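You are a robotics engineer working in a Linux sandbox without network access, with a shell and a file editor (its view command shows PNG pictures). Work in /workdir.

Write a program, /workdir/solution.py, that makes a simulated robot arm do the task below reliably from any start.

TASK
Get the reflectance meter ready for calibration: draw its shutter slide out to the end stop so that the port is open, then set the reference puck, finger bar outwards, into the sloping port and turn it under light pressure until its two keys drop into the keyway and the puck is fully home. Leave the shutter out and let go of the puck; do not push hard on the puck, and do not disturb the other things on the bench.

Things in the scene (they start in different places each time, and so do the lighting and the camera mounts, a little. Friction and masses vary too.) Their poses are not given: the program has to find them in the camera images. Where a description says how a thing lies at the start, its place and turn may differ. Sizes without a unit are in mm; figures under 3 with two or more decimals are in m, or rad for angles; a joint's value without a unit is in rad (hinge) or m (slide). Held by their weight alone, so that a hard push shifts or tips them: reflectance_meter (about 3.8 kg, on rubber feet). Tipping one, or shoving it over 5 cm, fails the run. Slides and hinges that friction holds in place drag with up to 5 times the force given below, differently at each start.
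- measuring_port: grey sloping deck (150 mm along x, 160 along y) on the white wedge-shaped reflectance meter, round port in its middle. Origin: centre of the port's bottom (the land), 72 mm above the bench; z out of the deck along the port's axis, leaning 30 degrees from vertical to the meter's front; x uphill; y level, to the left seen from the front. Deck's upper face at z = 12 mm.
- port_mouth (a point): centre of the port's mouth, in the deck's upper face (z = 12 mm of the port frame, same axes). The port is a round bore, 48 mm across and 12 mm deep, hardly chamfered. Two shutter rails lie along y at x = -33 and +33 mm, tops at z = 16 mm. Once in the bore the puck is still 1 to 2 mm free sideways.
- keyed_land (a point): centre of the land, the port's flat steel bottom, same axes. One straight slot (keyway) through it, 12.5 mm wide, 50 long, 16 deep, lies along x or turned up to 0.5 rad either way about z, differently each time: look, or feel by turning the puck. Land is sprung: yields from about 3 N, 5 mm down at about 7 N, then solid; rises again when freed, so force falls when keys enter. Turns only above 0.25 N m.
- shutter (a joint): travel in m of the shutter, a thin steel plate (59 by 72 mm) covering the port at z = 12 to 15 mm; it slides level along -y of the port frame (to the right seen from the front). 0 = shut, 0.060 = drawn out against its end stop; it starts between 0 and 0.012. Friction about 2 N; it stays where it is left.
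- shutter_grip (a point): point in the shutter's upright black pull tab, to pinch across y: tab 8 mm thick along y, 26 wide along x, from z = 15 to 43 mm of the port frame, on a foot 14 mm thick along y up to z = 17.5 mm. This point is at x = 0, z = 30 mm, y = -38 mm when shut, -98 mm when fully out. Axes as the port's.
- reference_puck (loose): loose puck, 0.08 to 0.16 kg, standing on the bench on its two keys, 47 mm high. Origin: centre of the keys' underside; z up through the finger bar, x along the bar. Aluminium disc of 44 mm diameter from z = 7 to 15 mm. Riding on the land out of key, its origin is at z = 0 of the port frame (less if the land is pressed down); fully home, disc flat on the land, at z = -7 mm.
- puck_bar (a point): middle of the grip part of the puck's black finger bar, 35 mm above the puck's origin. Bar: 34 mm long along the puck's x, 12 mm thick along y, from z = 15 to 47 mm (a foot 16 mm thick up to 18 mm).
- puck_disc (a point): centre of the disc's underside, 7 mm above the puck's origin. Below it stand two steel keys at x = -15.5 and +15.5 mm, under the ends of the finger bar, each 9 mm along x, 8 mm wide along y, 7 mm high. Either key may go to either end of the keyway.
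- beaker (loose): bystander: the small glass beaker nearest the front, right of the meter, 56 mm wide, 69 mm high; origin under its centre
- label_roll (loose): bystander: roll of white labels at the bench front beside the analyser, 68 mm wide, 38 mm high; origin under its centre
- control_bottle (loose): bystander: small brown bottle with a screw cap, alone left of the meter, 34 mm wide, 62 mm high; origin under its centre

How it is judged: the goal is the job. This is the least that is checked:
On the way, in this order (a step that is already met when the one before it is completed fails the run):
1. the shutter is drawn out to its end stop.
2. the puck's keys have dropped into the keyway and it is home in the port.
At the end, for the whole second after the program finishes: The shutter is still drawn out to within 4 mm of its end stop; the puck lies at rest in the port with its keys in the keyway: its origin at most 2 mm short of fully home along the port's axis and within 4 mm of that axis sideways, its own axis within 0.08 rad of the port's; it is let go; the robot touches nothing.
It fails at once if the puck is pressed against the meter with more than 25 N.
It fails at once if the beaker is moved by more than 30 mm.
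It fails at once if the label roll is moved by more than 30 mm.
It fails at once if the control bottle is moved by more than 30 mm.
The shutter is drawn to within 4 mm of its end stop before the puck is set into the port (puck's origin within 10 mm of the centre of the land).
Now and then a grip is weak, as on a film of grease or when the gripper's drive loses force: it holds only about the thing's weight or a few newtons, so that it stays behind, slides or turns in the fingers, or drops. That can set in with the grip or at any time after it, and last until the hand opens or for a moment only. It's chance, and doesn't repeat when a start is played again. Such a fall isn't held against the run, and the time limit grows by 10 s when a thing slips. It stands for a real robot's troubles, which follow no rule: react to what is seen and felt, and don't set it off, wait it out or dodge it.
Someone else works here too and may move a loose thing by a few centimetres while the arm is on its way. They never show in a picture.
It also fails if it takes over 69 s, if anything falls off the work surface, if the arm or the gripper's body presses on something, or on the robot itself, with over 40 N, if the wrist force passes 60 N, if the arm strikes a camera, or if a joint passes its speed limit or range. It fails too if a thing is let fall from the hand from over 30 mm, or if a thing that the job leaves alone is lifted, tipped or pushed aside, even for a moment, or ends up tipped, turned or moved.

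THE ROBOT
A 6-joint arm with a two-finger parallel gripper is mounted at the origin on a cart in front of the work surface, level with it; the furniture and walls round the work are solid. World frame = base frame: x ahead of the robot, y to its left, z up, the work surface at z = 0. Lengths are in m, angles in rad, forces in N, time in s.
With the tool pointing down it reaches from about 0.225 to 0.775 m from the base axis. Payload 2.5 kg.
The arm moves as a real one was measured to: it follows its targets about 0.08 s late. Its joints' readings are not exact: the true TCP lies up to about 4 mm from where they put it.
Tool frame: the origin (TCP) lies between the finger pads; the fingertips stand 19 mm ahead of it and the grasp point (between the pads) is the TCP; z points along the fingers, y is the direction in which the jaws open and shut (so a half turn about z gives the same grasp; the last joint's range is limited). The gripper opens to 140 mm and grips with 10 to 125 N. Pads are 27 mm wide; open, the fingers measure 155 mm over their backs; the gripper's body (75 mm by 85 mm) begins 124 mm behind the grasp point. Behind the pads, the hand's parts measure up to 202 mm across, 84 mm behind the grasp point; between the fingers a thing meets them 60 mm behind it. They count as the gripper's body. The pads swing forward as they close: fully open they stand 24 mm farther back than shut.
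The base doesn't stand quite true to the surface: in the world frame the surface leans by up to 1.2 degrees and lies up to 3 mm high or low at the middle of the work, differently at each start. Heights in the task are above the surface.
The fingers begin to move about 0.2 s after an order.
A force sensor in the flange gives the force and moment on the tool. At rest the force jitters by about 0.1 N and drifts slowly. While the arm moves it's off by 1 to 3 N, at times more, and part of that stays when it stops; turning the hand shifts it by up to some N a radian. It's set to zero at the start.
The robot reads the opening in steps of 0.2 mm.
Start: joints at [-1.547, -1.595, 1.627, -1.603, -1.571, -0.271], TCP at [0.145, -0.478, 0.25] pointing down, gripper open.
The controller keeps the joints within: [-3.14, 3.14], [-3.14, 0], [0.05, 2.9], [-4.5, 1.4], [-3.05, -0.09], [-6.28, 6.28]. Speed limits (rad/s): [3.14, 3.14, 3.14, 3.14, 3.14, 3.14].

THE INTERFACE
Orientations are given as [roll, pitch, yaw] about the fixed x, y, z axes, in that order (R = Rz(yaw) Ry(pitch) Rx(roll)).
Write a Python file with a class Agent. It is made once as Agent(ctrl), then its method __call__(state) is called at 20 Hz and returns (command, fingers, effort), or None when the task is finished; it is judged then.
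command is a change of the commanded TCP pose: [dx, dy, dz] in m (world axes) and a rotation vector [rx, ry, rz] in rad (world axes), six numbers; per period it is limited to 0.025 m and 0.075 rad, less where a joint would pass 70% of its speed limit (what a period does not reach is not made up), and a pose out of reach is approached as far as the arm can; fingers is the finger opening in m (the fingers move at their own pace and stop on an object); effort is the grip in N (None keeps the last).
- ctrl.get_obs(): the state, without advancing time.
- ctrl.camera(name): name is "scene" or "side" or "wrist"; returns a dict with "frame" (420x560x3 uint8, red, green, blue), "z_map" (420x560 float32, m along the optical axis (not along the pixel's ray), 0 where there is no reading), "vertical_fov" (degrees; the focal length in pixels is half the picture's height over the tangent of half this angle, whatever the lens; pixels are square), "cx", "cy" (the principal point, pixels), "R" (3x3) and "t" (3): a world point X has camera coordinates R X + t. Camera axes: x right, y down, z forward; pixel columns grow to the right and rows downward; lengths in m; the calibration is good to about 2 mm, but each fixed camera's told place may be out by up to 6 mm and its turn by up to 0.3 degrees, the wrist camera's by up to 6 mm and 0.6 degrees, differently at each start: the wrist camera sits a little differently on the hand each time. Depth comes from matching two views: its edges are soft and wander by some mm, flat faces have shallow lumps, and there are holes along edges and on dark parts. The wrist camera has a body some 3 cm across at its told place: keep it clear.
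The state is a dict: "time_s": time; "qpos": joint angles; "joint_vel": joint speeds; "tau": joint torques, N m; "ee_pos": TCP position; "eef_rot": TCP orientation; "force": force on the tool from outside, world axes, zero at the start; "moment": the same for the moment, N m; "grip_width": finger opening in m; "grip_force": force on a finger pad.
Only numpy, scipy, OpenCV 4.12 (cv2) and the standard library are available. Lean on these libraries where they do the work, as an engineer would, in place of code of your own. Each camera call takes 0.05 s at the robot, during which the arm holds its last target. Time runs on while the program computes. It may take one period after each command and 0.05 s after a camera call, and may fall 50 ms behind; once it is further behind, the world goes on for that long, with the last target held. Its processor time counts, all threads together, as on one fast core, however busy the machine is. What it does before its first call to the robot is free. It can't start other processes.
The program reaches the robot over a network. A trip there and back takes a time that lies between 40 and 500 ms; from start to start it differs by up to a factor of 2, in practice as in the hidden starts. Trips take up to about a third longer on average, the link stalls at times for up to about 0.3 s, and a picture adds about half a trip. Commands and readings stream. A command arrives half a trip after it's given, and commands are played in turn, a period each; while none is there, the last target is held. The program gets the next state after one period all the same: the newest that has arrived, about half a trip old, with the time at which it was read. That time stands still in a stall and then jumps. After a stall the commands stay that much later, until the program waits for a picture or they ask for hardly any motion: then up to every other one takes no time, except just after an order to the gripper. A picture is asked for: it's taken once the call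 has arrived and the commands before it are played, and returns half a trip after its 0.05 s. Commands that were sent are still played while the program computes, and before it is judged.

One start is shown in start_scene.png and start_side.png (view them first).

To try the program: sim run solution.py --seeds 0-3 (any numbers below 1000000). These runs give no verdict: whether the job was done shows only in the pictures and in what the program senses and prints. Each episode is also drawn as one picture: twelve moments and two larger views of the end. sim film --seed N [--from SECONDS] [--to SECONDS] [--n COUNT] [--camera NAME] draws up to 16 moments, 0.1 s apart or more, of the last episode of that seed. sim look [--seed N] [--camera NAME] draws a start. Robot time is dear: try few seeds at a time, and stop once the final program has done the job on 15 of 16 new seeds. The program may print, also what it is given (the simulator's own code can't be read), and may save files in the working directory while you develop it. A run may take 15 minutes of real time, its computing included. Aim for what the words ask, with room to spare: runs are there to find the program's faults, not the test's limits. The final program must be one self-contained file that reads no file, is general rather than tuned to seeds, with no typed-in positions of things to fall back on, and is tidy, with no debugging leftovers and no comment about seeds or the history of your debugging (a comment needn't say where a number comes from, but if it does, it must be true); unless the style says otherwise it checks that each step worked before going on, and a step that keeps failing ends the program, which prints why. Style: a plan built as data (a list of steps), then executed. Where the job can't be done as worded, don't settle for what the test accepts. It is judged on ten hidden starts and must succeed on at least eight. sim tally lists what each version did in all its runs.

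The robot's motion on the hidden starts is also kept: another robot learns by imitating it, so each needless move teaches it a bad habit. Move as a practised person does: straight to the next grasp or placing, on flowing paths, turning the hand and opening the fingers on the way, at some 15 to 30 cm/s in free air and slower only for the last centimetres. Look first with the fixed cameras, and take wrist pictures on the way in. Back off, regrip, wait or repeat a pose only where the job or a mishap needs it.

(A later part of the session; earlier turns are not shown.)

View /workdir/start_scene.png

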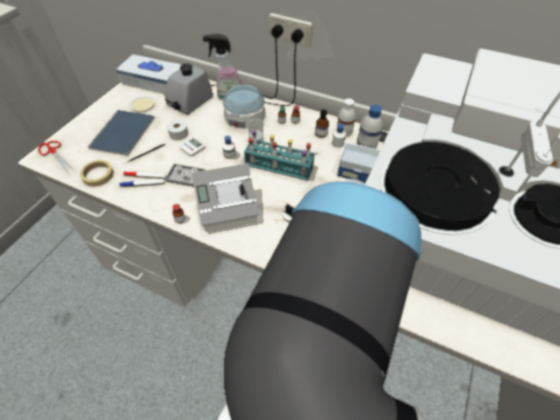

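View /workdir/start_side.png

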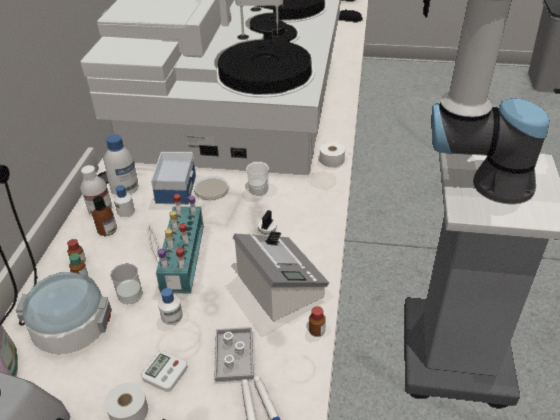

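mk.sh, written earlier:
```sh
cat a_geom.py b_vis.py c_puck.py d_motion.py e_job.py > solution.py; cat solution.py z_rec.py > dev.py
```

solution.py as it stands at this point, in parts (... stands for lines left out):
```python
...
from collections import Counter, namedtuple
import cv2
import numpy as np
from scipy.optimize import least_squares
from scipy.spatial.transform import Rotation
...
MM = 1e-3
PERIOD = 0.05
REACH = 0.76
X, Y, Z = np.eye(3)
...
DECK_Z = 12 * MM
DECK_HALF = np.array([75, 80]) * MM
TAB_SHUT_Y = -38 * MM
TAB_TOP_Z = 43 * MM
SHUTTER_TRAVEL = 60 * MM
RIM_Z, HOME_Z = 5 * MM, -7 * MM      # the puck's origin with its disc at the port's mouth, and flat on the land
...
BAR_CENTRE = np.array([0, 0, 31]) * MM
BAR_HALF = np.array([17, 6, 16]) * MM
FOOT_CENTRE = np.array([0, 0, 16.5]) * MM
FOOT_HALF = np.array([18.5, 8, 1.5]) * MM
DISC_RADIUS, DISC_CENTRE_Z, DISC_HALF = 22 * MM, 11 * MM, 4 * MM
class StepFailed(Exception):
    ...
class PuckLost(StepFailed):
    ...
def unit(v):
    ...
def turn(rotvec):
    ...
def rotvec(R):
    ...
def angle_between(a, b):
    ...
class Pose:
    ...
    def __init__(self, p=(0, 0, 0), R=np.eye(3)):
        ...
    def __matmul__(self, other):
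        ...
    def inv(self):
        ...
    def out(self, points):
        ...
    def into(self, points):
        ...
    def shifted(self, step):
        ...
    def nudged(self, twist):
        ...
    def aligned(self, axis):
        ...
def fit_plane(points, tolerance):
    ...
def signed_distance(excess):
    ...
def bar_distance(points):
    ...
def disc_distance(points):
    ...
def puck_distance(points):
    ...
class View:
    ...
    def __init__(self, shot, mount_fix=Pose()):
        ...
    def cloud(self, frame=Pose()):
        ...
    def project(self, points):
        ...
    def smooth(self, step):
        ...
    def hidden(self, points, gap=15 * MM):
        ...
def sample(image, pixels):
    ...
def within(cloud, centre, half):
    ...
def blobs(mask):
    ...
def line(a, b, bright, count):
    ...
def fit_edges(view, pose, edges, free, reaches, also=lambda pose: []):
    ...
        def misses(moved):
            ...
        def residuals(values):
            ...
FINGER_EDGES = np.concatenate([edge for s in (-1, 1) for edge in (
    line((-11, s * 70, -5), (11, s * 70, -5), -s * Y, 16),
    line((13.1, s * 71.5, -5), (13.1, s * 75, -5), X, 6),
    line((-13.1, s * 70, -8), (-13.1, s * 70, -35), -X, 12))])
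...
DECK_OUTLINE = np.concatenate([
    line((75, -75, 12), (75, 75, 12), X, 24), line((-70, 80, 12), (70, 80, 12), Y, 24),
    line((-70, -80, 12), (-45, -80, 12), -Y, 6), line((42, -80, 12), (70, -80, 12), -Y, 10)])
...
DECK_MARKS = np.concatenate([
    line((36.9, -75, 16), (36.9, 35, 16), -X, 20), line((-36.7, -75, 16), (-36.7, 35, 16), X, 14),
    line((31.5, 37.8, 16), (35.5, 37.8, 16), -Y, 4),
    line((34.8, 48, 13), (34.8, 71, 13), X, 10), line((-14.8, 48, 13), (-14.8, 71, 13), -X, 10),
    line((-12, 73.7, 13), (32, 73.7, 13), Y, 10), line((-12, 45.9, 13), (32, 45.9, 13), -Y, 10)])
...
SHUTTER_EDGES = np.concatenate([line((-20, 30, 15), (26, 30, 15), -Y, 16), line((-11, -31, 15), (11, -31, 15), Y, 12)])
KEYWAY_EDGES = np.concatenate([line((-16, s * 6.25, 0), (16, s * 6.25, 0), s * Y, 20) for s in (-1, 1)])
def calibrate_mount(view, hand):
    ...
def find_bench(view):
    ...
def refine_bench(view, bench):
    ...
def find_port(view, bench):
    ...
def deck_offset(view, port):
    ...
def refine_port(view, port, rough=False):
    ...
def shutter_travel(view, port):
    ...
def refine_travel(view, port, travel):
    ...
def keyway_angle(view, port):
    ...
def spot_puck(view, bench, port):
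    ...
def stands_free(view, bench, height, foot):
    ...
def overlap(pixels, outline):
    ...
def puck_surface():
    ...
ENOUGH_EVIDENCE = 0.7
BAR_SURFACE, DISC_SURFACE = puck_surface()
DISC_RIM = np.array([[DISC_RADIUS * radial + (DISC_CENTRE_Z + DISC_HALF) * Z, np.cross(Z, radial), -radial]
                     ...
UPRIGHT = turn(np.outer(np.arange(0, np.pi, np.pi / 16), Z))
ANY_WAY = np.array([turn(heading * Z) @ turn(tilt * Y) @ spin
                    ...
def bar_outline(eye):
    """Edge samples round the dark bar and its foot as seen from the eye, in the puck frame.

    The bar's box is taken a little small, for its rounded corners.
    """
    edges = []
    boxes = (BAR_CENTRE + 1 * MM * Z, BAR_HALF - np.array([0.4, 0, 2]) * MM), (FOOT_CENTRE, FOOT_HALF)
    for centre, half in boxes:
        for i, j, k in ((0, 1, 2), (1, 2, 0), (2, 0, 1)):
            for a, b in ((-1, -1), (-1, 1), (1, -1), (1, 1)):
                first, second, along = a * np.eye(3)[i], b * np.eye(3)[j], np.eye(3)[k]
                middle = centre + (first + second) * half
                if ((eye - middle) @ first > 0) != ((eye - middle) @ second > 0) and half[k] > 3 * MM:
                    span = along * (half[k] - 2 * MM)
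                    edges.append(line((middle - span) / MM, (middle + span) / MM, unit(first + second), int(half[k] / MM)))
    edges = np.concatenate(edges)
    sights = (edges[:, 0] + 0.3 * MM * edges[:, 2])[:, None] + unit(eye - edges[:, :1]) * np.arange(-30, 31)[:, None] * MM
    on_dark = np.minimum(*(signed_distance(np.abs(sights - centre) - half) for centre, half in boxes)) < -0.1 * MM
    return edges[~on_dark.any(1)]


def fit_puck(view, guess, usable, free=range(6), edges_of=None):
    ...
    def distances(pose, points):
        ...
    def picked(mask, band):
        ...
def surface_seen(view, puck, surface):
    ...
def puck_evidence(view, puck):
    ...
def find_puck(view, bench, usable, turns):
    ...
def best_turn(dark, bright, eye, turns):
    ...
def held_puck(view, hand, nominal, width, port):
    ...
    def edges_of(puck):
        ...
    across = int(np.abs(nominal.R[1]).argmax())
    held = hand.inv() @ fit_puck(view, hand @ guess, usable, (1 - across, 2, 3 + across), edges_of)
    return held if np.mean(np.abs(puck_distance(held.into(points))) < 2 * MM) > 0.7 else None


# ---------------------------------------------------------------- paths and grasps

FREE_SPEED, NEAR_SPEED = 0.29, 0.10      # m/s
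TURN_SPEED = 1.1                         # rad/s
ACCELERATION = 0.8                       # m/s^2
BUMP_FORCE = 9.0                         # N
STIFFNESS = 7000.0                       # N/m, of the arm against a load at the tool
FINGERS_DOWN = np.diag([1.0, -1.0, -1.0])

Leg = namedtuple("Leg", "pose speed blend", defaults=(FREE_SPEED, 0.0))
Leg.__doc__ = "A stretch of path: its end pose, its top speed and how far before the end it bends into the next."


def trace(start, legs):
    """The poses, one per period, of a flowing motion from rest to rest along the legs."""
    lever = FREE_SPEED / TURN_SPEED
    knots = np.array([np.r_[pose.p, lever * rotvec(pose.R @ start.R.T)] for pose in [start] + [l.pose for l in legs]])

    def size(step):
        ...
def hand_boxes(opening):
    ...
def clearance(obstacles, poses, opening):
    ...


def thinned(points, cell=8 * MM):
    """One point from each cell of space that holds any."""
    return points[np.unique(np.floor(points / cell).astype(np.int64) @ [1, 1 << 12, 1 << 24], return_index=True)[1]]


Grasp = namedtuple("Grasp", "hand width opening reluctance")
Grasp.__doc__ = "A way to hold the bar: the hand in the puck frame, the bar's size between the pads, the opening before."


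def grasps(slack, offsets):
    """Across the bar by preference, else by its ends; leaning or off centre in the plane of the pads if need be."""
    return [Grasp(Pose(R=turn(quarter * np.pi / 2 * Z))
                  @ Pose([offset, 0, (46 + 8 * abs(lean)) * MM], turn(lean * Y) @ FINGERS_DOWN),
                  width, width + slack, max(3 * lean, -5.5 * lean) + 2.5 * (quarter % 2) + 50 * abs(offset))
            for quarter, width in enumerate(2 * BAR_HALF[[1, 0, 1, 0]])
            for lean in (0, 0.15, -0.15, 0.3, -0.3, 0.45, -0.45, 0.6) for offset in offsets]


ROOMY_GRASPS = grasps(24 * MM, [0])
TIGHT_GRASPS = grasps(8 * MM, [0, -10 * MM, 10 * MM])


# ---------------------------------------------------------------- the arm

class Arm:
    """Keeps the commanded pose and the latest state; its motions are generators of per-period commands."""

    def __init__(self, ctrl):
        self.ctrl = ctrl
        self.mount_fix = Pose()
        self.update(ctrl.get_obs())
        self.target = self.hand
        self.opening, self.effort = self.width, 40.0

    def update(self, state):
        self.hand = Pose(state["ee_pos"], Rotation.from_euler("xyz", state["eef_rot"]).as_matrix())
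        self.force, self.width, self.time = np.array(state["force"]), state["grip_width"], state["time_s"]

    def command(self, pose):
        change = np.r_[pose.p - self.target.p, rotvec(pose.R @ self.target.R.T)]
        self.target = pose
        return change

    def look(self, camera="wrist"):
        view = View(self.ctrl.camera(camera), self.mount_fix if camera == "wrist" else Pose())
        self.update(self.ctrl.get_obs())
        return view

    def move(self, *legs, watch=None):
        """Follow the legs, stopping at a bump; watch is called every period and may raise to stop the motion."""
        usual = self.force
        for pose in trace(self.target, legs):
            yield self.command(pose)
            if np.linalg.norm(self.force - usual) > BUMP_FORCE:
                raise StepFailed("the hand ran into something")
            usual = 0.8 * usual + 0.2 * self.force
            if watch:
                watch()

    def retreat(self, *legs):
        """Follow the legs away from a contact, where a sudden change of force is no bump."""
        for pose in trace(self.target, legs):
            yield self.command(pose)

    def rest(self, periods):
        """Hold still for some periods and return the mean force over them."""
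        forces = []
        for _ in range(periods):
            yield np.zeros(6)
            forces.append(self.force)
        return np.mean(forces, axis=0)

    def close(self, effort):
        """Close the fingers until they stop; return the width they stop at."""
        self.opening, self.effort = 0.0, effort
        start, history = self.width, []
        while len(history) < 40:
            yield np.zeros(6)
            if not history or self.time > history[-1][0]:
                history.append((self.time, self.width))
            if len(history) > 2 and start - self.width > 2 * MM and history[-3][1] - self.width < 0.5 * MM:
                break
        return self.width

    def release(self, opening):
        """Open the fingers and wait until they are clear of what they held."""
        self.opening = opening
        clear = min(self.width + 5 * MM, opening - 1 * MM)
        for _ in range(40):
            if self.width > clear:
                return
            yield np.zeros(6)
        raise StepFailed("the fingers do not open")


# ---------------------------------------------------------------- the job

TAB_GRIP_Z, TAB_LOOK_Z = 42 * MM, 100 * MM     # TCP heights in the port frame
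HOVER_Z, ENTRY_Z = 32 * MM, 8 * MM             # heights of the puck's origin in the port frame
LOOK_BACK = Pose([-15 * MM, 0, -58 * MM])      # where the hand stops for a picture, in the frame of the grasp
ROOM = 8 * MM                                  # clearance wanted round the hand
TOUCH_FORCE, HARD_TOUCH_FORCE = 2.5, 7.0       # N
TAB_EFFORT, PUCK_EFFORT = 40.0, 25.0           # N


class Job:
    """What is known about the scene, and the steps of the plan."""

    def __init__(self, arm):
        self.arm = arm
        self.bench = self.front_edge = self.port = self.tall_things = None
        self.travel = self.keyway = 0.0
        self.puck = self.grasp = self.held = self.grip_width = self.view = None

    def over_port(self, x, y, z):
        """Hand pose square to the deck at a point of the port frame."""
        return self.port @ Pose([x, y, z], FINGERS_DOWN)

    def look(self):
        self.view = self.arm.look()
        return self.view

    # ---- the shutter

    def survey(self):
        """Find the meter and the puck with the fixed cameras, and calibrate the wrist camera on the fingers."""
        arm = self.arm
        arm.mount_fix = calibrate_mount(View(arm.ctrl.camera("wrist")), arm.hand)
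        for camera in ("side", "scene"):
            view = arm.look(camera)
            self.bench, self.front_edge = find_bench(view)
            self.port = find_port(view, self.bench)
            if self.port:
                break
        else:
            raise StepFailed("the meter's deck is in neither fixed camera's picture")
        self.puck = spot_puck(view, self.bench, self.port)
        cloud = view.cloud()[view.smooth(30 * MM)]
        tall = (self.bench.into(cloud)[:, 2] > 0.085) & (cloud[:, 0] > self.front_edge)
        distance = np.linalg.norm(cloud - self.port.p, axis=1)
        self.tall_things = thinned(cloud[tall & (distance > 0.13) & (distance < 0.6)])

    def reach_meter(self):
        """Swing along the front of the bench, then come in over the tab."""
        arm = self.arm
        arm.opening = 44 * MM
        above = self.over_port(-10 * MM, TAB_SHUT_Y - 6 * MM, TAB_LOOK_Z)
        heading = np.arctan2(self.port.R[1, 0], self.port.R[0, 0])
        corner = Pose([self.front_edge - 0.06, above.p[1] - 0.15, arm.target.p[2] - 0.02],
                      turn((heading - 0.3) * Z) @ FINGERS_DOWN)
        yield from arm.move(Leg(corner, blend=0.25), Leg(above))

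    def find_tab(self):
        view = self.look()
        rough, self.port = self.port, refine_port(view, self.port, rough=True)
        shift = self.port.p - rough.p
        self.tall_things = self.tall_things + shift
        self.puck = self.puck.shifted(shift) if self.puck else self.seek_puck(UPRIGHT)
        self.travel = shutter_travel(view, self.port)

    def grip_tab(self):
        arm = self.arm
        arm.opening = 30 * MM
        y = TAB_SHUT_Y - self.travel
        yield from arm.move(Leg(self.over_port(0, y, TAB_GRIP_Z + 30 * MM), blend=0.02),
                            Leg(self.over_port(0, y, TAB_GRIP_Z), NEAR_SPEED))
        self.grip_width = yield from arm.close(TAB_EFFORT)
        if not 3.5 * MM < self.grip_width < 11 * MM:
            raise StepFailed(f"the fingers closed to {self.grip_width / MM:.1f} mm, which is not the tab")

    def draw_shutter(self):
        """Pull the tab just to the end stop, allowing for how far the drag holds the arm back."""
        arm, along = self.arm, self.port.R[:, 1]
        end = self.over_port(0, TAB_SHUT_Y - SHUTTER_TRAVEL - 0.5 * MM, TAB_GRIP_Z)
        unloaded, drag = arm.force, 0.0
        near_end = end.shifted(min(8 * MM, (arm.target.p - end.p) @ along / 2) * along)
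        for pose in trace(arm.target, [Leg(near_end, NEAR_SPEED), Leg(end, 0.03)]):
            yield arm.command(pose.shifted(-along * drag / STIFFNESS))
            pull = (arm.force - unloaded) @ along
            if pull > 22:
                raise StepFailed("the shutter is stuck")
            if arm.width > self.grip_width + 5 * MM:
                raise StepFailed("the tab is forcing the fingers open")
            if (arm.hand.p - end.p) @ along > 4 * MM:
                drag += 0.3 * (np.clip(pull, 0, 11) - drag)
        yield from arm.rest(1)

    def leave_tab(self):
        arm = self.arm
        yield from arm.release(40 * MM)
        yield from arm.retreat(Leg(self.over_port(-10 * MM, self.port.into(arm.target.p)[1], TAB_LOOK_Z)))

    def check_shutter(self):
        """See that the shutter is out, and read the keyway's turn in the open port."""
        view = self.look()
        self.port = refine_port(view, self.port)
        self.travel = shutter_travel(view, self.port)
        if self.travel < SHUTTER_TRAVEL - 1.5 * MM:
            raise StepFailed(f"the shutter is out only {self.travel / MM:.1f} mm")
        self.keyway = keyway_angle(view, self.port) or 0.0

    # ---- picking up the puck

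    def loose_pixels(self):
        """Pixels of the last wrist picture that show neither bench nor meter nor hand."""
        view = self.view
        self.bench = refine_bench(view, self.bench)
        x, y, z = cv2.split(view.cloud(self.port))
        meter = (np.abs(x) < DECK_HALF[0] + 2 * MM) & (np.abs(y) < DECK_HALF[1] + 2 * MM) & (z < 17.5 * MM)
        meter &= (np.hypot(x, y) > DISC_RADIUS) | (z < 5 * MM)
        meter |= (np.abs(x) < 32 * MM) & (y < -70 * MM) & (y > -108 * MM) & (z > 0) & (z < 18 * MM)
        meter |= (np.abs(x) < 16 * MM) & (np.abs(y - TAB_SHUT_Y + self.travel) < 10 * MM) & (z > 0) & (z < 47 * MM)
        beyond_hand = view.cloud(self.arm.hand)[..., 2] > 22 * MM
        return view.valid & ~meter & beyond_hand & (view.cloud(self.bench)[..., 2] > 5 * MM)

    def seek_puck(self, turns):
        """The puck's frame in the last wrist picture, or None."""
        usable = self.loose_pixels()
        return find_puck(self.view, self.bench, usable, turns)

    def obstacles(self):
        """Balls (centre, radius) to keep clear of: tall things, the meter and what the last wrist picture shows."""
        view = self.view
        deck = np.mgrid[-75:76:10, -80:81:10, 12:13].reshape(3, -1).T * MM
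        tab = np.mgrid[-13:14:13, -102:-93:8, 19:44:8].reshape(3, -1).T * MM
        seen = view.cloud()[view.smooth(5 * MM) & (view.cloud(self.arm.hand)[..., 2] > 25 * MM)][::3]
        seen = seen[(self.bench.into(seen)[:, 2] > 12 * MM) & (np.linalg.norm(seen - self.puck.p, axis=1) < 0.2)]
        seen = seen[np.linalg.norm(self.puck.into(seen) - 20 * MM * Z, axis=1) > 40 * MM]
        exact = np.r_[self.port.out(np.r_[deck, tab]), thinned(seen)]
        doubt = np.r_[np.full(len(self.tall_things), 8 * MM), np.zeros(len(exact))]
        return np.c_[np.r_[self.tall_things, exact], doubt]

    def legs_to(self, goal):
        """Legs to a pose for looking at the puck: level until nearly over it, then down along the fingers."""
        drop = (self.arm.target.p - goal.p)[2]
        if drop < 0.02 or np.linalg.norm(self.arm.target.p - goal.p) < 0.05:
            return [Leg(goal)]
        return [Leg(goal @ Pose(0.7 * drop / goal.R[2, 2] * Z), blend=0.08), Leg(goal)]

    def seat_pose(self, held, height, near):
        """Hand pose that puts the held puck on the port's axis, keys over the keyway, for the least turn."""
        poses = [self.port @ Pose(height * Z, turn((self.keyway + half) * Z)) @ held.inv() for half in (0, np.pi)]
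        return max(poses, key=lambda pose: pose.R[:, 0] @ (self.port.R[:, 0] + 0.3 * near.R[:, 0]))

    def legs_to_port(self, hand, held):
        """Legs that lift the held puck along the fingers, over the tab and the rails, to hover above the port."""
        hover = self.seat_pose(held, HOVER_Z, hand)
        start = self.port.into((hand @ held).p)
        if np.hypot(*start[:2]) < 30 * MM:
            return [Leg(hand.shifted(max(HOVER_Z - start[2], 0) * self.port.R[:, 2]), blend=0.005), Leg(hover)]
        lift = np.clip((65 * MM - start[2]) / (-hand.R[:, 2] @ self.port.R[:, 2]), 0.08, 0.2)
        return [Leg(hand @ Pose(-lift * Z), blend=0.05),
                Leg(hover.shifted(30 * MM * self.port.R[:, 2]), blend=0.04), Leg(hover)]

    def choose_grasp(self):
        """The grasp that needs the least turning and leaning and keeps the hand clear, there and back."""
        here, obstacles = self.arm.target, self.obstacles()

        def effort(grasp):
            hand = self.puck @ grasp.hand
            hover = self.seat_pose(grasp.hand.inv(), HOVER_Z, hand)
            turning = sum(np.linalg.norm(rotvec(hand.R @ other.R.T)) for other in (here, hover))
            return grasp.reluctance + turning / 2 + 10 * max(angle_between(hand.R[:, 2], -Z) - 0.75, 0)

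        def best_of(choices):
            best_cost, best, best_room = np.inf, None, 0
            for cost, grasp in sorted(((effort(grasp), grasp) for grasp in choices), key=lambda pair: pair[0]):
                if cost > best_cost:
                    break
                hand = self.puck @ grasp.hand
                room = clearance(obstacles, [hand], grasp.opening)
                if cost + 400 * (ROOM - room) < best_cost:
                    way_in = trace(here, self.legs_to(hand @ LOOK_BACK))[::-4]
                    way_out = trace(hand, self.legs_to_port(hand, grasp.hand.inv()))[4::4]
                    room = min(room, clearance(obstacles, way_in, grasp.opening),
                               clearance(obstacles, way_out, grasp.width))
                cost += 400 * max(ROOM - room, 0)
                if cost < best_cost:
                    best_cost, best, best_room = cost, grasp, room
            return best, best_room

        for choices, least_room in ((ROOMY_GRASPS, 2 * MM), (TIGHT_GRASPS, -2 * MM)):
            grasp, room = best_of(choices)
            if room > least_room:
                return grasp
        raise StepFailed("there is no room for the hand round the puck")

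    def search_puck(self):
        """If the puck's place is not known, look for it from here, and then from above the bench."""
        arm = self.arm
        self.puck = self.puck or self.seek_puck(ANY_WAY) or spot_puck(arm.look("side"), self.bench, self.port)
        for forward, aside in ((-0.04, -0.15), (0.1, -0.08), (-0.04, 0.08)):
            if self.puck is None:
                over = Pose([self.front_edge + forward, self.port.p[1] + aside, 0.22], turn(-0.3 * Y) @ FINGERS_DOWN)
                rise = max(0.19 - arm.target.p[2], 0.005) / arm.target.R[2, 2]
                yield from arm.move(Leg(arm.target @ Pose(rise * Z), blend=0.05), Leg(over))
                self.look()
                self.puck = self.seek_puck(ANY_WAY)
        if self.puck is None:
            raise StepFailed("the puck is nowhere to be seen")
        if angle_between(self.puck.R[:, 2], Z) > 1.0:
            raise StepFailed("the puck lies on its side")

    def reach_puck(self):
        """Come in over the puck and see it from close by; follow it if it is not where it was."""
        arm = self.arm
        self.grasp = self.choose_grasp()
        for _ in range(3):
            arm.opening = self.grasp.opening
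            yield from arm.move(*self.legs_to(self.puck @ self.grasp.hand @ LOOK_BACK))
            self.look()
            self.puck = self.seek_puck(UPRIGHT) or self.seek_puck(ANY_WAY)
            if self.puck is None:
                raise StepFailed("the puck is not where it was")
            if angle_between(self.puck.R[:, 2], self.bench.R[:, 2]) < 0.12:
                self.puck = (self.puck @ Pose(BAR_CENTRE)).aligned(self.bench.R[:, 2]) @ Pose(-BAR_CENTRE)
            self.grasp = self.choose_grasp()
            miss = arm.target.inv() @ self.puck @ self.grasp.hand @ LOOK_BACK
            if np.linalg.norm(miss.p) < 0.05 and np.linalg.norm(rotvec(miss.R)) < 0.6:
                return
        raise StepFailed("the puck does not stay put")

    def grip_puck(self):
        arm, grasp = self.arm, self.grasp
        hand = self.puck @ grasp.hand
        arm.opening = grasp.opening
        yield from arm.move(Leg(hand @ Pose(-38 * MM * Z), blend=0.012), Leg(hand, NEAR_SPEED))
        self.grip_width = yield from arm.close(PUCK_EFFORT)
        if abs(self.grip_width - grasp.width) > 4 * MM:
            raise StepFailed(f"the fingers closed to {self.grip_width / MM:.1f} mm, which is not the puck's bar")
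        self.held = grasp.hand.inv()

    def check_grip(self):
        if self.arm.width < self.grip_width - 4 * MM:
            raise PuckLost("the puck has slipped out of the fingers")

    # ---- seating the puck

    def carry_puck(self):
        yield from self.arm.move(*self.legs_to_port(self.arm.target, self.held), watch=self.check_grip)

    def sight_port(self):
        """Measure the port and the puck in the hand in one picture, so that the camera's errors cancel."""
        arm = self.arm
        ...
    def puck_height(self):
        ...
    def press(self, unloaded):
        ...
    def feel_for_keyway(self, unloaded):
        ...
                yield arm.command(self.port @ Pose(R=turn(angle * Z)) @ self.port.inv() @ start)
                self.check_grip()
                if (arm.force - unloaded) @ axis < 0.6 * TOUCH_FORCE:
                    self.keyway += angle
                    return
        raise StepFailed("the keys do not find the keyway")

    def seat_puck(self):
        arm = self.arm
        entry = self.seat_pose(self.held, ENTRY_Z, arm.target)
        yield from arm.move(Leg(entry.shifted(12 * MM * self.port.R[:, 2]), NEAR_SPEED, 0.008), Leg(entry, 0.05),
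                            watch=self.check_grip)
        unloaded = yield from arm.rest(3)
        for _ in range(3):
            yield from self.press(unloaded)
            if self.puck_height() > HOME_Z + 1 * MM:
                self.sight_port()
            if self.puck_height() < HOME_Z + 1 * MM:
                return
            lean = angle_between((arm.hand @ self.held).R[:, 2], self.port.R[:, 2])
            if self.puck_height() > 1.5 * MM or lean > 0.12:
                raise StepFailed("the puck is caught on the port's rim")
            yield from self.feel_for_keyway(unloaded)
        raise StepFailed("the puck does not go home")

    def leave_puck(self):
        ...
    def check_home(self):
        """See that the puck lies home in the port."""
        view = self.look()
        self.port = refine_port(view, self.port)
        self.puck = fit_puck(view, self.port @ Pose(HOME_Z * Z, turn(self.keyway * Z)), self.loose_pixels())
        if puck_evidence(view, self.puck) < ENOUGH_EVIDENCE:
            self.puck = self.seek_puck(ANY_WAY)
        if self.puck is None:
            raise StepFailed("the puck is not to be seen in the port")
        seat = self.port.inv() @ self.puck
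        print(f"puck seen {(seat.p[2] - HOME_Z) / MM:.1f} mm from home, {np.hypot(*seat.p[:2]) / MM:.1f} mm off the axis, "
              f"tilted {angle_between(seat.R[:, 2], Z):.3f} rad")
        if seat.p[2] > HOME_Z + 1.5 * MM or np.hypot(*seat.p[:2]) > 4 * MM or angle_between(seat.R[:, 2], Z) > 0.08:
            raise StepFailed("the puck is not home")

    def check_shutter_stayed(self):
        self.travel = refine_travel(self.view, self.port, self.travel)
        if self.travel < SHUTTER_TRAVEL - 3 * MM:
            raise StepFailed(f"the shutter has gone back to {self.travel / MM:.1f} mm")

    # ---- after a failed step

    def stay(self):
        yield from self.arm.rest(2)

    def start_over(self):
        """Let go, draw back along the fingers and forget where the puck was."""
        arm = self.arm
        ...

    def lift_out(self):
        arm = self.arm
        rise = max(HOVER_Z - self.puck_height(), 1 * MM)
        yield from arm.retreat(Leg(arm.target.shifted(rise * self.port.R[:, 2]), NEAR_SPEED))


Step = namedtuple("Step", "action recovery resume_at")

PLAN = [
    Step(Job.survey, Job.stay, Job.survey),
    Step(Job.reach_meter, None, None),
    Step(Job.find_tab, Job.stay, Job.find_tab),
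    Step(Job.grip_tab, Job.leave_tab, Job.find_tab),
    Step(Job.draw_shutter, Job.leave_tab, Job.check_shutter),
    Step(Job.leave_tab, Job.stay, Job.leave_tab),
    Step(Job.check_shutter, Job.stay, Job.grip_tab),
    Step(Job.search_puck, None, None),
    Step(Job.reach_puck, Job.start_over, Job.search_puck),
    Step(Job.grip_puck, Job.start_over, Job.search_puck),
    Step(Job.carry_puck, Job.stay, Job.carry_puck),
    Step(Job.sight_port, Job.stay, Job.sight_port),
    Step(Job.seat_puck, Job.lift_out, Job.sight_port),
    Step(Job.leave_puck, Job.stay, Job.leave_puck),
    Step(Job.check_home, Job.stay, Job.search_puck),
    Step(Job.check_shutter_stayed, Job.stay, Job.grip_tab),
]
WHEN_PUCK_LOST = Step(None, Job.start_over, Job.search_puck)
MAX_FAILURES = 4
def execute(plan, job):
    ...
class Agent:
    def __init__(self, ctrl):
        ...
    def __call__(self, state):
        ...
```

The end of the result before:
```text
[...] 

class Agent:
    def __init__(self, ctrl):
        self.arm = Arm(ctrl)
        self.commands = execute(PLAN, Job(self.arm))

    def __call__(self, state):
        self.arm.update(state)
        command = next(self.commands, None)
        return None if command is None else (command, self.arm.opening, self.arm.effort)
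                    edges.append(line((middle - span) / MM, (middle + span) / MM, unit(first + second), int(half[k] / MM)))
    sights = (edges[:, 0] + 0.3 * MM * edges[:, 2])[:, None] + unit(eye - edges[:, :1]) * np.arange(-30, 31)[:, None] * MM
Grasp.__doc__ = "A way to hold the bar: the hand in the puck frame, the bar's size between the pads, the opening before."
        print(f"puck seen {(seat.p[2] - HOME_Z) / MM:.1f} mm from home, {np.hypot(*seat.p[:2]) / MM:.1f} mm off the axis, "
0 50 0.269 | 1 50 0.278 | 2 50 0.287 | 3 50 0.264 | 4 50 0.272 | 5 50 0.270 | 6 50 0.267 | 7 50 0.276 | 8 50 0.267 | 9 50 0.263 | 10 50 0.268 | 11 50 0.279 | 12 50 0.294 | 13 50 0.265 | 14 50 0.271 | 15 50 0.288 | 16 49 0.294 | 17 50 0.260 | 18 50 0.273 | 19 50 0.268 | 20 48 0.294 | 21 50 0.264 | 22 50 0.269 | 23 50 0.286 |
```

```bash
cd /workdir; python3 - <<'E'
s=open('d_motion.py').read()
s=s.replace('''        self.opening = opening
        clear = min(self.width + 5 * MM, opening - 1 * MM)
''','''        squeezing = self.opening == 0
        self.opening = max(opening, self.width + 8 * MM) if squeezing else opening
        clear = min(self.width + 5 * MM, self.opening - 1 * MM)
''')
s=s.replace('''Grasp.__doc__ = "A way to hold the bar: the hand in the puck frame, the bar's size between the pads, the opening before."
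''','').replace('Grasp = namedtuple(','# A way to hold the bar: the hand in the puck frame, the bar\'s size between the pads, the opening on the way in.\nGrasp = namedtuple(')
s=s.replace('''Leg.__doc__ = "A stretch of path: its end pose, its top speed and how far before the end it bends into the next."
''','').replace('Leg = namedtuple(','# A stretch of path: its end pose, its top speed and how far before the end it bends into the next.\nLeg = namedtuple(')
s=s.replace("FREE_SPEED, NEAR_SPEED = 0.29, 0.10      # m/s","FREE_SPEED, NEAR_SPEED = 0.29, 0.11      # m/s")
open('d_motion.py','w').write(s)
s=open('c_puck.py').read()
s=s.replace('''                    span = along * (half[k] - 2 * MM)
                    edges.append(line((middle - span) / MM, (middle + span) / MM, unit(first + second), int(half[k] / MM)))
''','''                    start, end = ((middle + side * along * (half[k] - 2 * MM)) / MM for side in (-1, 1))
                    edges.append(line(start, end, unit(first + second), int(half[k] / MM)))
''').replace('''    sights = (edges[:, 0] + 0.3 * MM * edges[:, 2])[:, None] + unit(eye - edges[:, :1]) * np.arange(-30, 31)[:, None] * MM
''','''    beside = edges[:, :1] + 0.3 * MM * edges[:, 2:]
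    sights = beside + unit(eye - beside) * np.arange(-30, 31)[:, None] * MM
''')
open('c_puck.py','w').write(s)
s=open('e_job.py').read()
s=s.replace("32 * MM, 8 * MM ","42 * MM, 8 * MM ").replace("hover.shifted(30 * MM * self.port.R[:, 2]), blend=0.04)","hover.shifted(22 * MM * self.port.R[:, 2]), blend=0.04)")
s=s.replace("NEAR_SPEED, 0.008), Leg(entry, 0.05)","blend=0.008), Leg(entry, 0.05)")
s=s.replace('''        view = self.look()
        self.port = refine_port(view, self.port)
        self.puck = fit_puck(''','''        view, self.puck = self.look(), None
        self.port = refine_port(view, self.port)
        self.puck = fit_puck(''')
a=s.index('        print(f"puck seen');b=s.index('            raise StepFailed("the puck is not home")')
s=s[:a]+'''        short, aside, tilt = seat.p[2] - HOME_Z, np.hypot(*seat.p[:2]), angle_between(seat.R[:, 2], Z)
        print(f"puck seen {short / MM:.1f} mm short of home, {aside / MM:.1f} mm off the axis, tilted {tilt:.3f} rad")
        if short > 1.5 * MM or aside > 4 * MM or tilt > 0.08:
'''+s[b:]
s=s.replace('''    def find_tab(self):
''','''    def find_tab(self):
        """Place the meter and the tab exactly; what the fixed camera saw is shifted along with the meter."""
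''').replace('''    def seat_puck(self):
''','''    def seat_puck(self):
        """Set the puck in with its keys over the keyway; if it rides on the land, turn it until they drop."""
''').replace("keys over the keyway, for the least turn.","keys over the keyway, camera uphill if it can be.")
s=s.replace('''    # ---- seating the puck

    def carry_puck''','''    # ---- seating the puck

    def carry_puck''')
s=s.replace('''Step = namedtuple("Step"''','''# After a failed action the recovery is run and the plan resumes at the named action; None ends the program.
Step = namedtuple("Step"''').replace("    def stay(self):","    def stay(self):")
s=s.replace('''Step = namedtuple''','''Step = namedtuple''').replace("# After a failed action the recovery","# ---------------------------------------------------------------- the plan\n\n# After a failed action the recovery")
open('e_job.py','w').write(s)
E
sh mk.sh; awk 'length>120' solution.py
cat > i3.py <<'E'
_once=set()
def once(k):
    if k in _once: return False
    _once.add(k);return True
_ft0=Job.find_tab
def find_tab(self):
    global SHUTTER_TRAVEL
    _ft0(self)
    if once('m'):
        x=self.port.p[0]*1e3;self.mode=min({559:0,582:1,499:2}.items(),key=lambda k:abs(k[0]-x))[1];print('mode',self.mode)
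        if self.mode==0: ROOMY_GRASPS[:]=[g for g in ROOMY_GRASPS if g.width>.02]
        if self.mode==1: self.puck=None;globals()['spot_puck']=lambda *a:None
        if self.mode==2: SHUTTER_TRAVEL=.05
_lt=Job.leave_tab
def leave_tab(self):
    global SHUTTER_TRAVEL
    SHUTTER_TRAVEL=.06
    yield from _lt(self)
_ch=Job.check_home
def check_home(self):
    _ch(self)
    if self.mode==2 and once('h'): raise StepFailed('injected')
_m={_ft0:find_tab,_lt:leave_tab,_ch:check_home}
PLAN[:]=[Step(*[_m.get(f,f) for f in s]) for s in PLAN]
E
cat solution.py i3.py z_rec.py > inj3.py; sim run inj3.py --seeds 5,12,102
```

```text
seed 5: ran (18.8 s, 0.3 s of it while the program computed)
  peaks (forces smoothed over 0.04 s; joint_speed as a share of its limit): {'wrist_N': 7.82, 'joint_speed': 0.46}
  printed:
      [0.0-0.5] survey puck [529.018 255.198   0.27 ]
    mode 0
      [4.3-4.6] find_tab travel 3.5 key 0.000 port [557.431 405.594  70.417]
      [7.7-8.0] check_shutter travel 60.1 key 0.057 port [557.355 405.677  69.898]
      [8.0-9.3] reach_puck puck [526.571 246.587  -3.556] grasp 8
      [12.7-12.9] sight_port held [0.    0.078 0.254] [-0.01  0.   -0.  ]
      [12.9-16.2] seat_puck h -8.2
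    puck seen 0.1 mm short of home, 2.6 mm off the axis, tilted 0.031 rad
      [17.4-17.4] check_shutter_stayed travel 60.3 key 0.057 port [558.25  405.248  70.938]
    done: the shutter is out and the puck is home
    saved r 30
seed 12: ran (18.65 s, 0.36 s of it while the program computed)
  peaks (forces smoothed over 0.04 s; joint_speed as a share of its limit): {'wrist_N': 10.24, 'joint_speed': 0.39}
  printed:
      [0.0-0.3] survey puck [491.652 247.903   5.406]
    mode 1
      [3.9-4.2] find_tab travel 11.2 key 0.000 port [582.115 342.621  71.581]
      [7.2-7.5] check_shutter travel 59.6 key 0.169 port [582.078 342.607  71.442]
      [7.5-9.8] reach_puck puck [488.466 233.989   0.031] grasp 0
      [13.1-13.3] sight_port held [-0.031 -0.     0.281] [-0.    -0.012 -0.   ]
      [13.3-16.1] seat_puck h -8.1
    puck seen -0.2 mm short of home, 2.0 mm off the axis, tilted 0.019 rad
      [17.3-17.3] check_shutter_stayed travel 59.8 key 0.169 port [582.03  342.409  71.435]
    done: the shutter is out and the puck is home
    saved r 31
seed 102: ran (28.2 s, 0.53 s of it while the program computed)
  peaks (forces smoothed over 0.04 s; joint_speed as a share of its limit): {'wrist_N': 10.45, 'joint_speed': 0.43}; upsets: ['reference_puck was moved 26 mm at 3.3 s']
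  printed:
      [0.0-0.3] survey puck [487.746 275.195   0.448]
    mode 2
      [4.0-4.3] find_tab travel 1.8 key 0.000 port [499.947 430.167  69.815]
      [7.4-7.8] check_shutter travel 51.2 key 0.000 port [500.017 430.248  69.083]
    7.8 s: check_shutter failed: the shutter is out only 51.2 mm
      [10.5-10.7] check_shutter travel 59.8 key 0.416 port [499.977 430.304  68.967]
      [10.7-12.2] reach_puck puck [461.781 285.675  -3.237] grasp 0
      [14.8-15.1] sight_port held [-0.031  0.     0.726] [ 0.    -0.005  0.   ]
      [15.1-18.0] seat_puck h -7.9
    puck seen -0.2 mm short of home, 1.9 mm off the axis, tilted 0.015 rad
    19.2 s: check_home failed: injected
      [19.3-19.9] reach_puck puck [501.753 431.284  63.208] grasp 0
      [22.0-22.3] sight_port held [0.826 0.    0.09 ] [-0.    -0.023 -0.   ]
      [22.3-25.5] seat_puck h -8.0
    puck seen -0.1 mm short of home, 1.9 mm off the axis, tilted 0.014 rad
      [26.8-26.8] check_shutter_stayed travel 60.1 key 0.416 port [500.141 430.063  70.23 ]
    done: the shutter is out and the puck is home
    saved r 32
seed 5 drawn, picture: /workdir/pics/film_60_5.png
seed 12 drawn, picture: /workdir/pics/film_60_12.png
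seed 102 drawn, picture: /workdir/pics/film_60_102.png
3 run
```

```bash
cd /workdir; sim run solution.py --seeds 200-207
```

```text
seed 200: ran (19.37 s, 0.33 s of it while the program computed)
  peaks (forces smoothed over 0.04 s; joint_speed as a share of its limit): {'wrist_N': 12.43, 'joint_speed': 0.46}
  printed:
    puck seen -0.2 mm short of home, 1.9 mm off the axis, tilted 0.011 rad
    done: the shutter is out and the puck is home
seed 201: ran (17.47 s, 0.22 s of it while the program computed)
  peaks (forces smoothed over 0.04 s; joint_speed as a share of its limit): {'wrist_N': 12.8, 'joint_speed': 0.45}
  printed:
    puck seen -0.1 mm short of home, 1.8 mm off the axis, tilted 0.018 rad
    done: the shutter is out and the puck is home
seed 202: ran (18.07 s, 0.23 s of it while the program computed)
  peaks (forces smoothed over 0.04 s; joint_speed as a share of its limit): {'wrist_N': 9.78, 'joint_speed': 0.4}
  printed:
    puck seen -0.1 mm short of home, 2.0 mm off the axis, tilted 0.019 rad
    done: the shutter is out and the puck is home
seed 203: ran (17.07 s, 0.18 s of it while the program computed)
  peaks (forces smoothed over 0.04 s; joint_speed as a share of its limit): {'wrist_N': 10.22, 'joint_speed': 0.46}; upsets: ['reference_puck was moved 23 mm at 3.5 s']
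  printed:
    puck seen -0.1 mm short of home, 1.9 mm off the axis, tilted 0.010 rad
    done: the shutter is out and the puck is home
seed 204: ran (20.93 s, 0.27 s of it while the program computed)
  peaks (forces smoothed over 0.04 s; joint_speed as a share of its limit): {'wrist_N': 10.29, 'joint_speed': 0.42}
  printed:
    puck seen -0.2 mm short of home, 2.3 mm off the axis, tilted 0.013 rad
    done: the shutter is out and the puck is home
seed 205: ran (19.15 s, 0.72 s of it while the program computed)
  peaks (forces smoothed over 0.04 s; joint_speed as a share of its limit): {'wrist_N': 11.88, 'joint_speed': 0.42}; upsets: ['reference_puck was moved 21 mm at 3.4 s']
  printed:
    puck seen -0.4 mm short of home, 2.1 mm off the axis, tilted 0.017 rad
    done: the shutter is out and the puck is home
seed 206: ran (18.88 s, 0.37 s of it while the program computed)
  peaks (forces smoothed over 0.04 s; joint_speed as a share of its limit): {'wrist_N': 8.69, 'joint_speed': 0.45}; upsets: ['reference_puck was moved 22 mm at 4.4 s']
  printed:
    puck seen -0.0 mm short of home, 1.9 mm off the axis, tilted 0.012 rad
    done: the shutter is out and the puck is home
seed 207: ran (18.57 s, 0.16 s of it while the program computed)
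  peaks (forces smoothed over 0.04 s; joint_speed as a share of its limit): {'wrist_N': 7.37, 'joint_speed': 0.38}; upsets: ['reference_puck was moved 16 mm at 3.2 s']
  printed:
    puck seen -0.1 mm short of home, 1.7 mm off the axis, tilted 0.013 rad
    done: the shutter is out and the puck is home
seed 200 drawn, picture: /workdir/pics/film_68_200.png
seed 201 drawn, picture: /workdir/pics/film_68_201.png
seed 202 drawn, picture: /workdir/pics/film_68_202.png
seed 203 drawn, picture: /workdir/pics/film_68_203.png
seed 204 drawn, picture: /workdir/pics/film_68_204.png
seed 205 drawn, picture: /workdir/pics/film_68_205.png
seed 206 drawn, picture: /workdir/pics/film_68_206.png
seed 207 drawn, picture: /workdir/pics/film_68_207.png
8 run
```

```bash
cd /workdir; sim run solution.py --seeds 208-215
```

```bash
cd /workdir; sim film --seed 204 --from 3 --to 20 --n 16 --camera side
```

```text
seed 208: ran (20.25 s, 0.41 s of it while the program computed)
  peaks (forces smoothed over 0.04 s; joint_speed as a share of its limit): {'wrist_N': 10.66, 'joint_speed': 0.46}
  printed:
    puck seen -0.3 mm short of home, 2.8 mm off the axis, tilted 0.027 rad
    done: the shutter is out and the puck is home
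seed 209: ran (18.22 s, 0.11 s of it while the program computed)
  peaks (forces smoothed over 0.04 s; joint_speed as a share of its limit): {'wrist_N': 11.44, 'joint_speed': 0.45}
  printed:
    puck seen -0.1 mm short of home, 1.9 mm off the axis, tilted 0.010 rad
    done: the shutter is out and the puck is home
seed 210: ran (17.82 s, 0.2 s of it while the program computed)
  peaks (forces smoothed over 0.04 s; joint_speed as a share of its limit): {'wrist_N': 11.11, 'joint_speed': 0.37}; upsets: ['reference_puck was moved 23 mm at 3.6 s']
  printed:
    puck seen -0.2 mm short of home, 1.7 mm off the axis, tilted 0.019 rad
    done: the shutter is out and the puck is home
seed 211: stopped at 13.94 s: the force at the wrist passed 60 N (13.94 s, 0.34 s of it while the program computed)
  peaks (forces smoothed over 0.04 s; joint_speed as a share of its limit): {'wrist_N': 60.05, 'joint_speed': 0.7}; upsets: ['reference_puck was moved 22 mm at 3.9 s']
  printed:
    13.8 s: seat_puck failed: the hand ran into something
seed 212: ran (18.27 s, 0.17 s of it while the program computed)
  peaks (forces smoothed over 0.04 s; joint_speed as a share of its limit): {'wrist_N': 9.75, 'joint_speed': 0.44}
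  printed:
    puck seen -0.0 mm short of home, 2.1 mm off the axis, tilted 0.014 rad
    done: the shutter is out and the puck is home
seed 213: ran (19.1 s, 0.16 s of it while the program computed)
  peaks (forces smoothed over 0.04 s; joint_speed as a share of its limit): {'wrist_N': 9.16, 'joint_speed': 0.42}
  printed:
    puck seen -0.3 mm short of home, 1.9 mm off the axis, tilted 0.013 rad
    done: the shutter is out and the puck is home
seed 214: ran (17.44 s, 0.26 s of it while the program computed)
  peaks (forces smoothed over 0.04 s; joint_speed as a share of its limit): {'wrist_N': 12.12, 'joint_speed': 0.41}; upsets: ['reference_puck was moved 24 mm at 3.3 s']
  printed:
    puck seen 0.0 mm short of home, 1.7 mm off the axis, tilted 0.025 rad
    done: the shutter is out and the puck is home
seed 215: ran (18.35 s, 0.17 s of it while the program computed)
  peaks (forces smoothed over 0.04 s; joint_speed as a share of its limit): {'wrist_N': 7.29, 'joint_speed': 0.39}; upsets: ['reference_puck was moved 25 mm at 8.2 s']
  printed:
    puck seen 0.0 mm short of home, 2.0 mm off the axis, tilted 0.013 rad
    done: the shutter is out and the puck is home
seed 208 drawn, picture: /workdir/pics/film_76_208.png
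seed 209 drawn, picture: /workdir/pics/film_76_209.png
seed 210 drawn, picture: /workdir/pics/film_76_210.png
seed 211 drawn, picture: /workdir/pics/film_76_211.png
seed 212 drawn, picture: /workdir/pics/film_76_212.png
seed 213 drawn, picture: /workdir/pics/film_76_213.png
seed 214 drawn, picture: /workdir/pics/film_76_214.png
seed 215 drawn, picture: /workdir/pics/film_76_215.png
8 run
```

```text
picture: /workdir/pics/part_3_204.png
```

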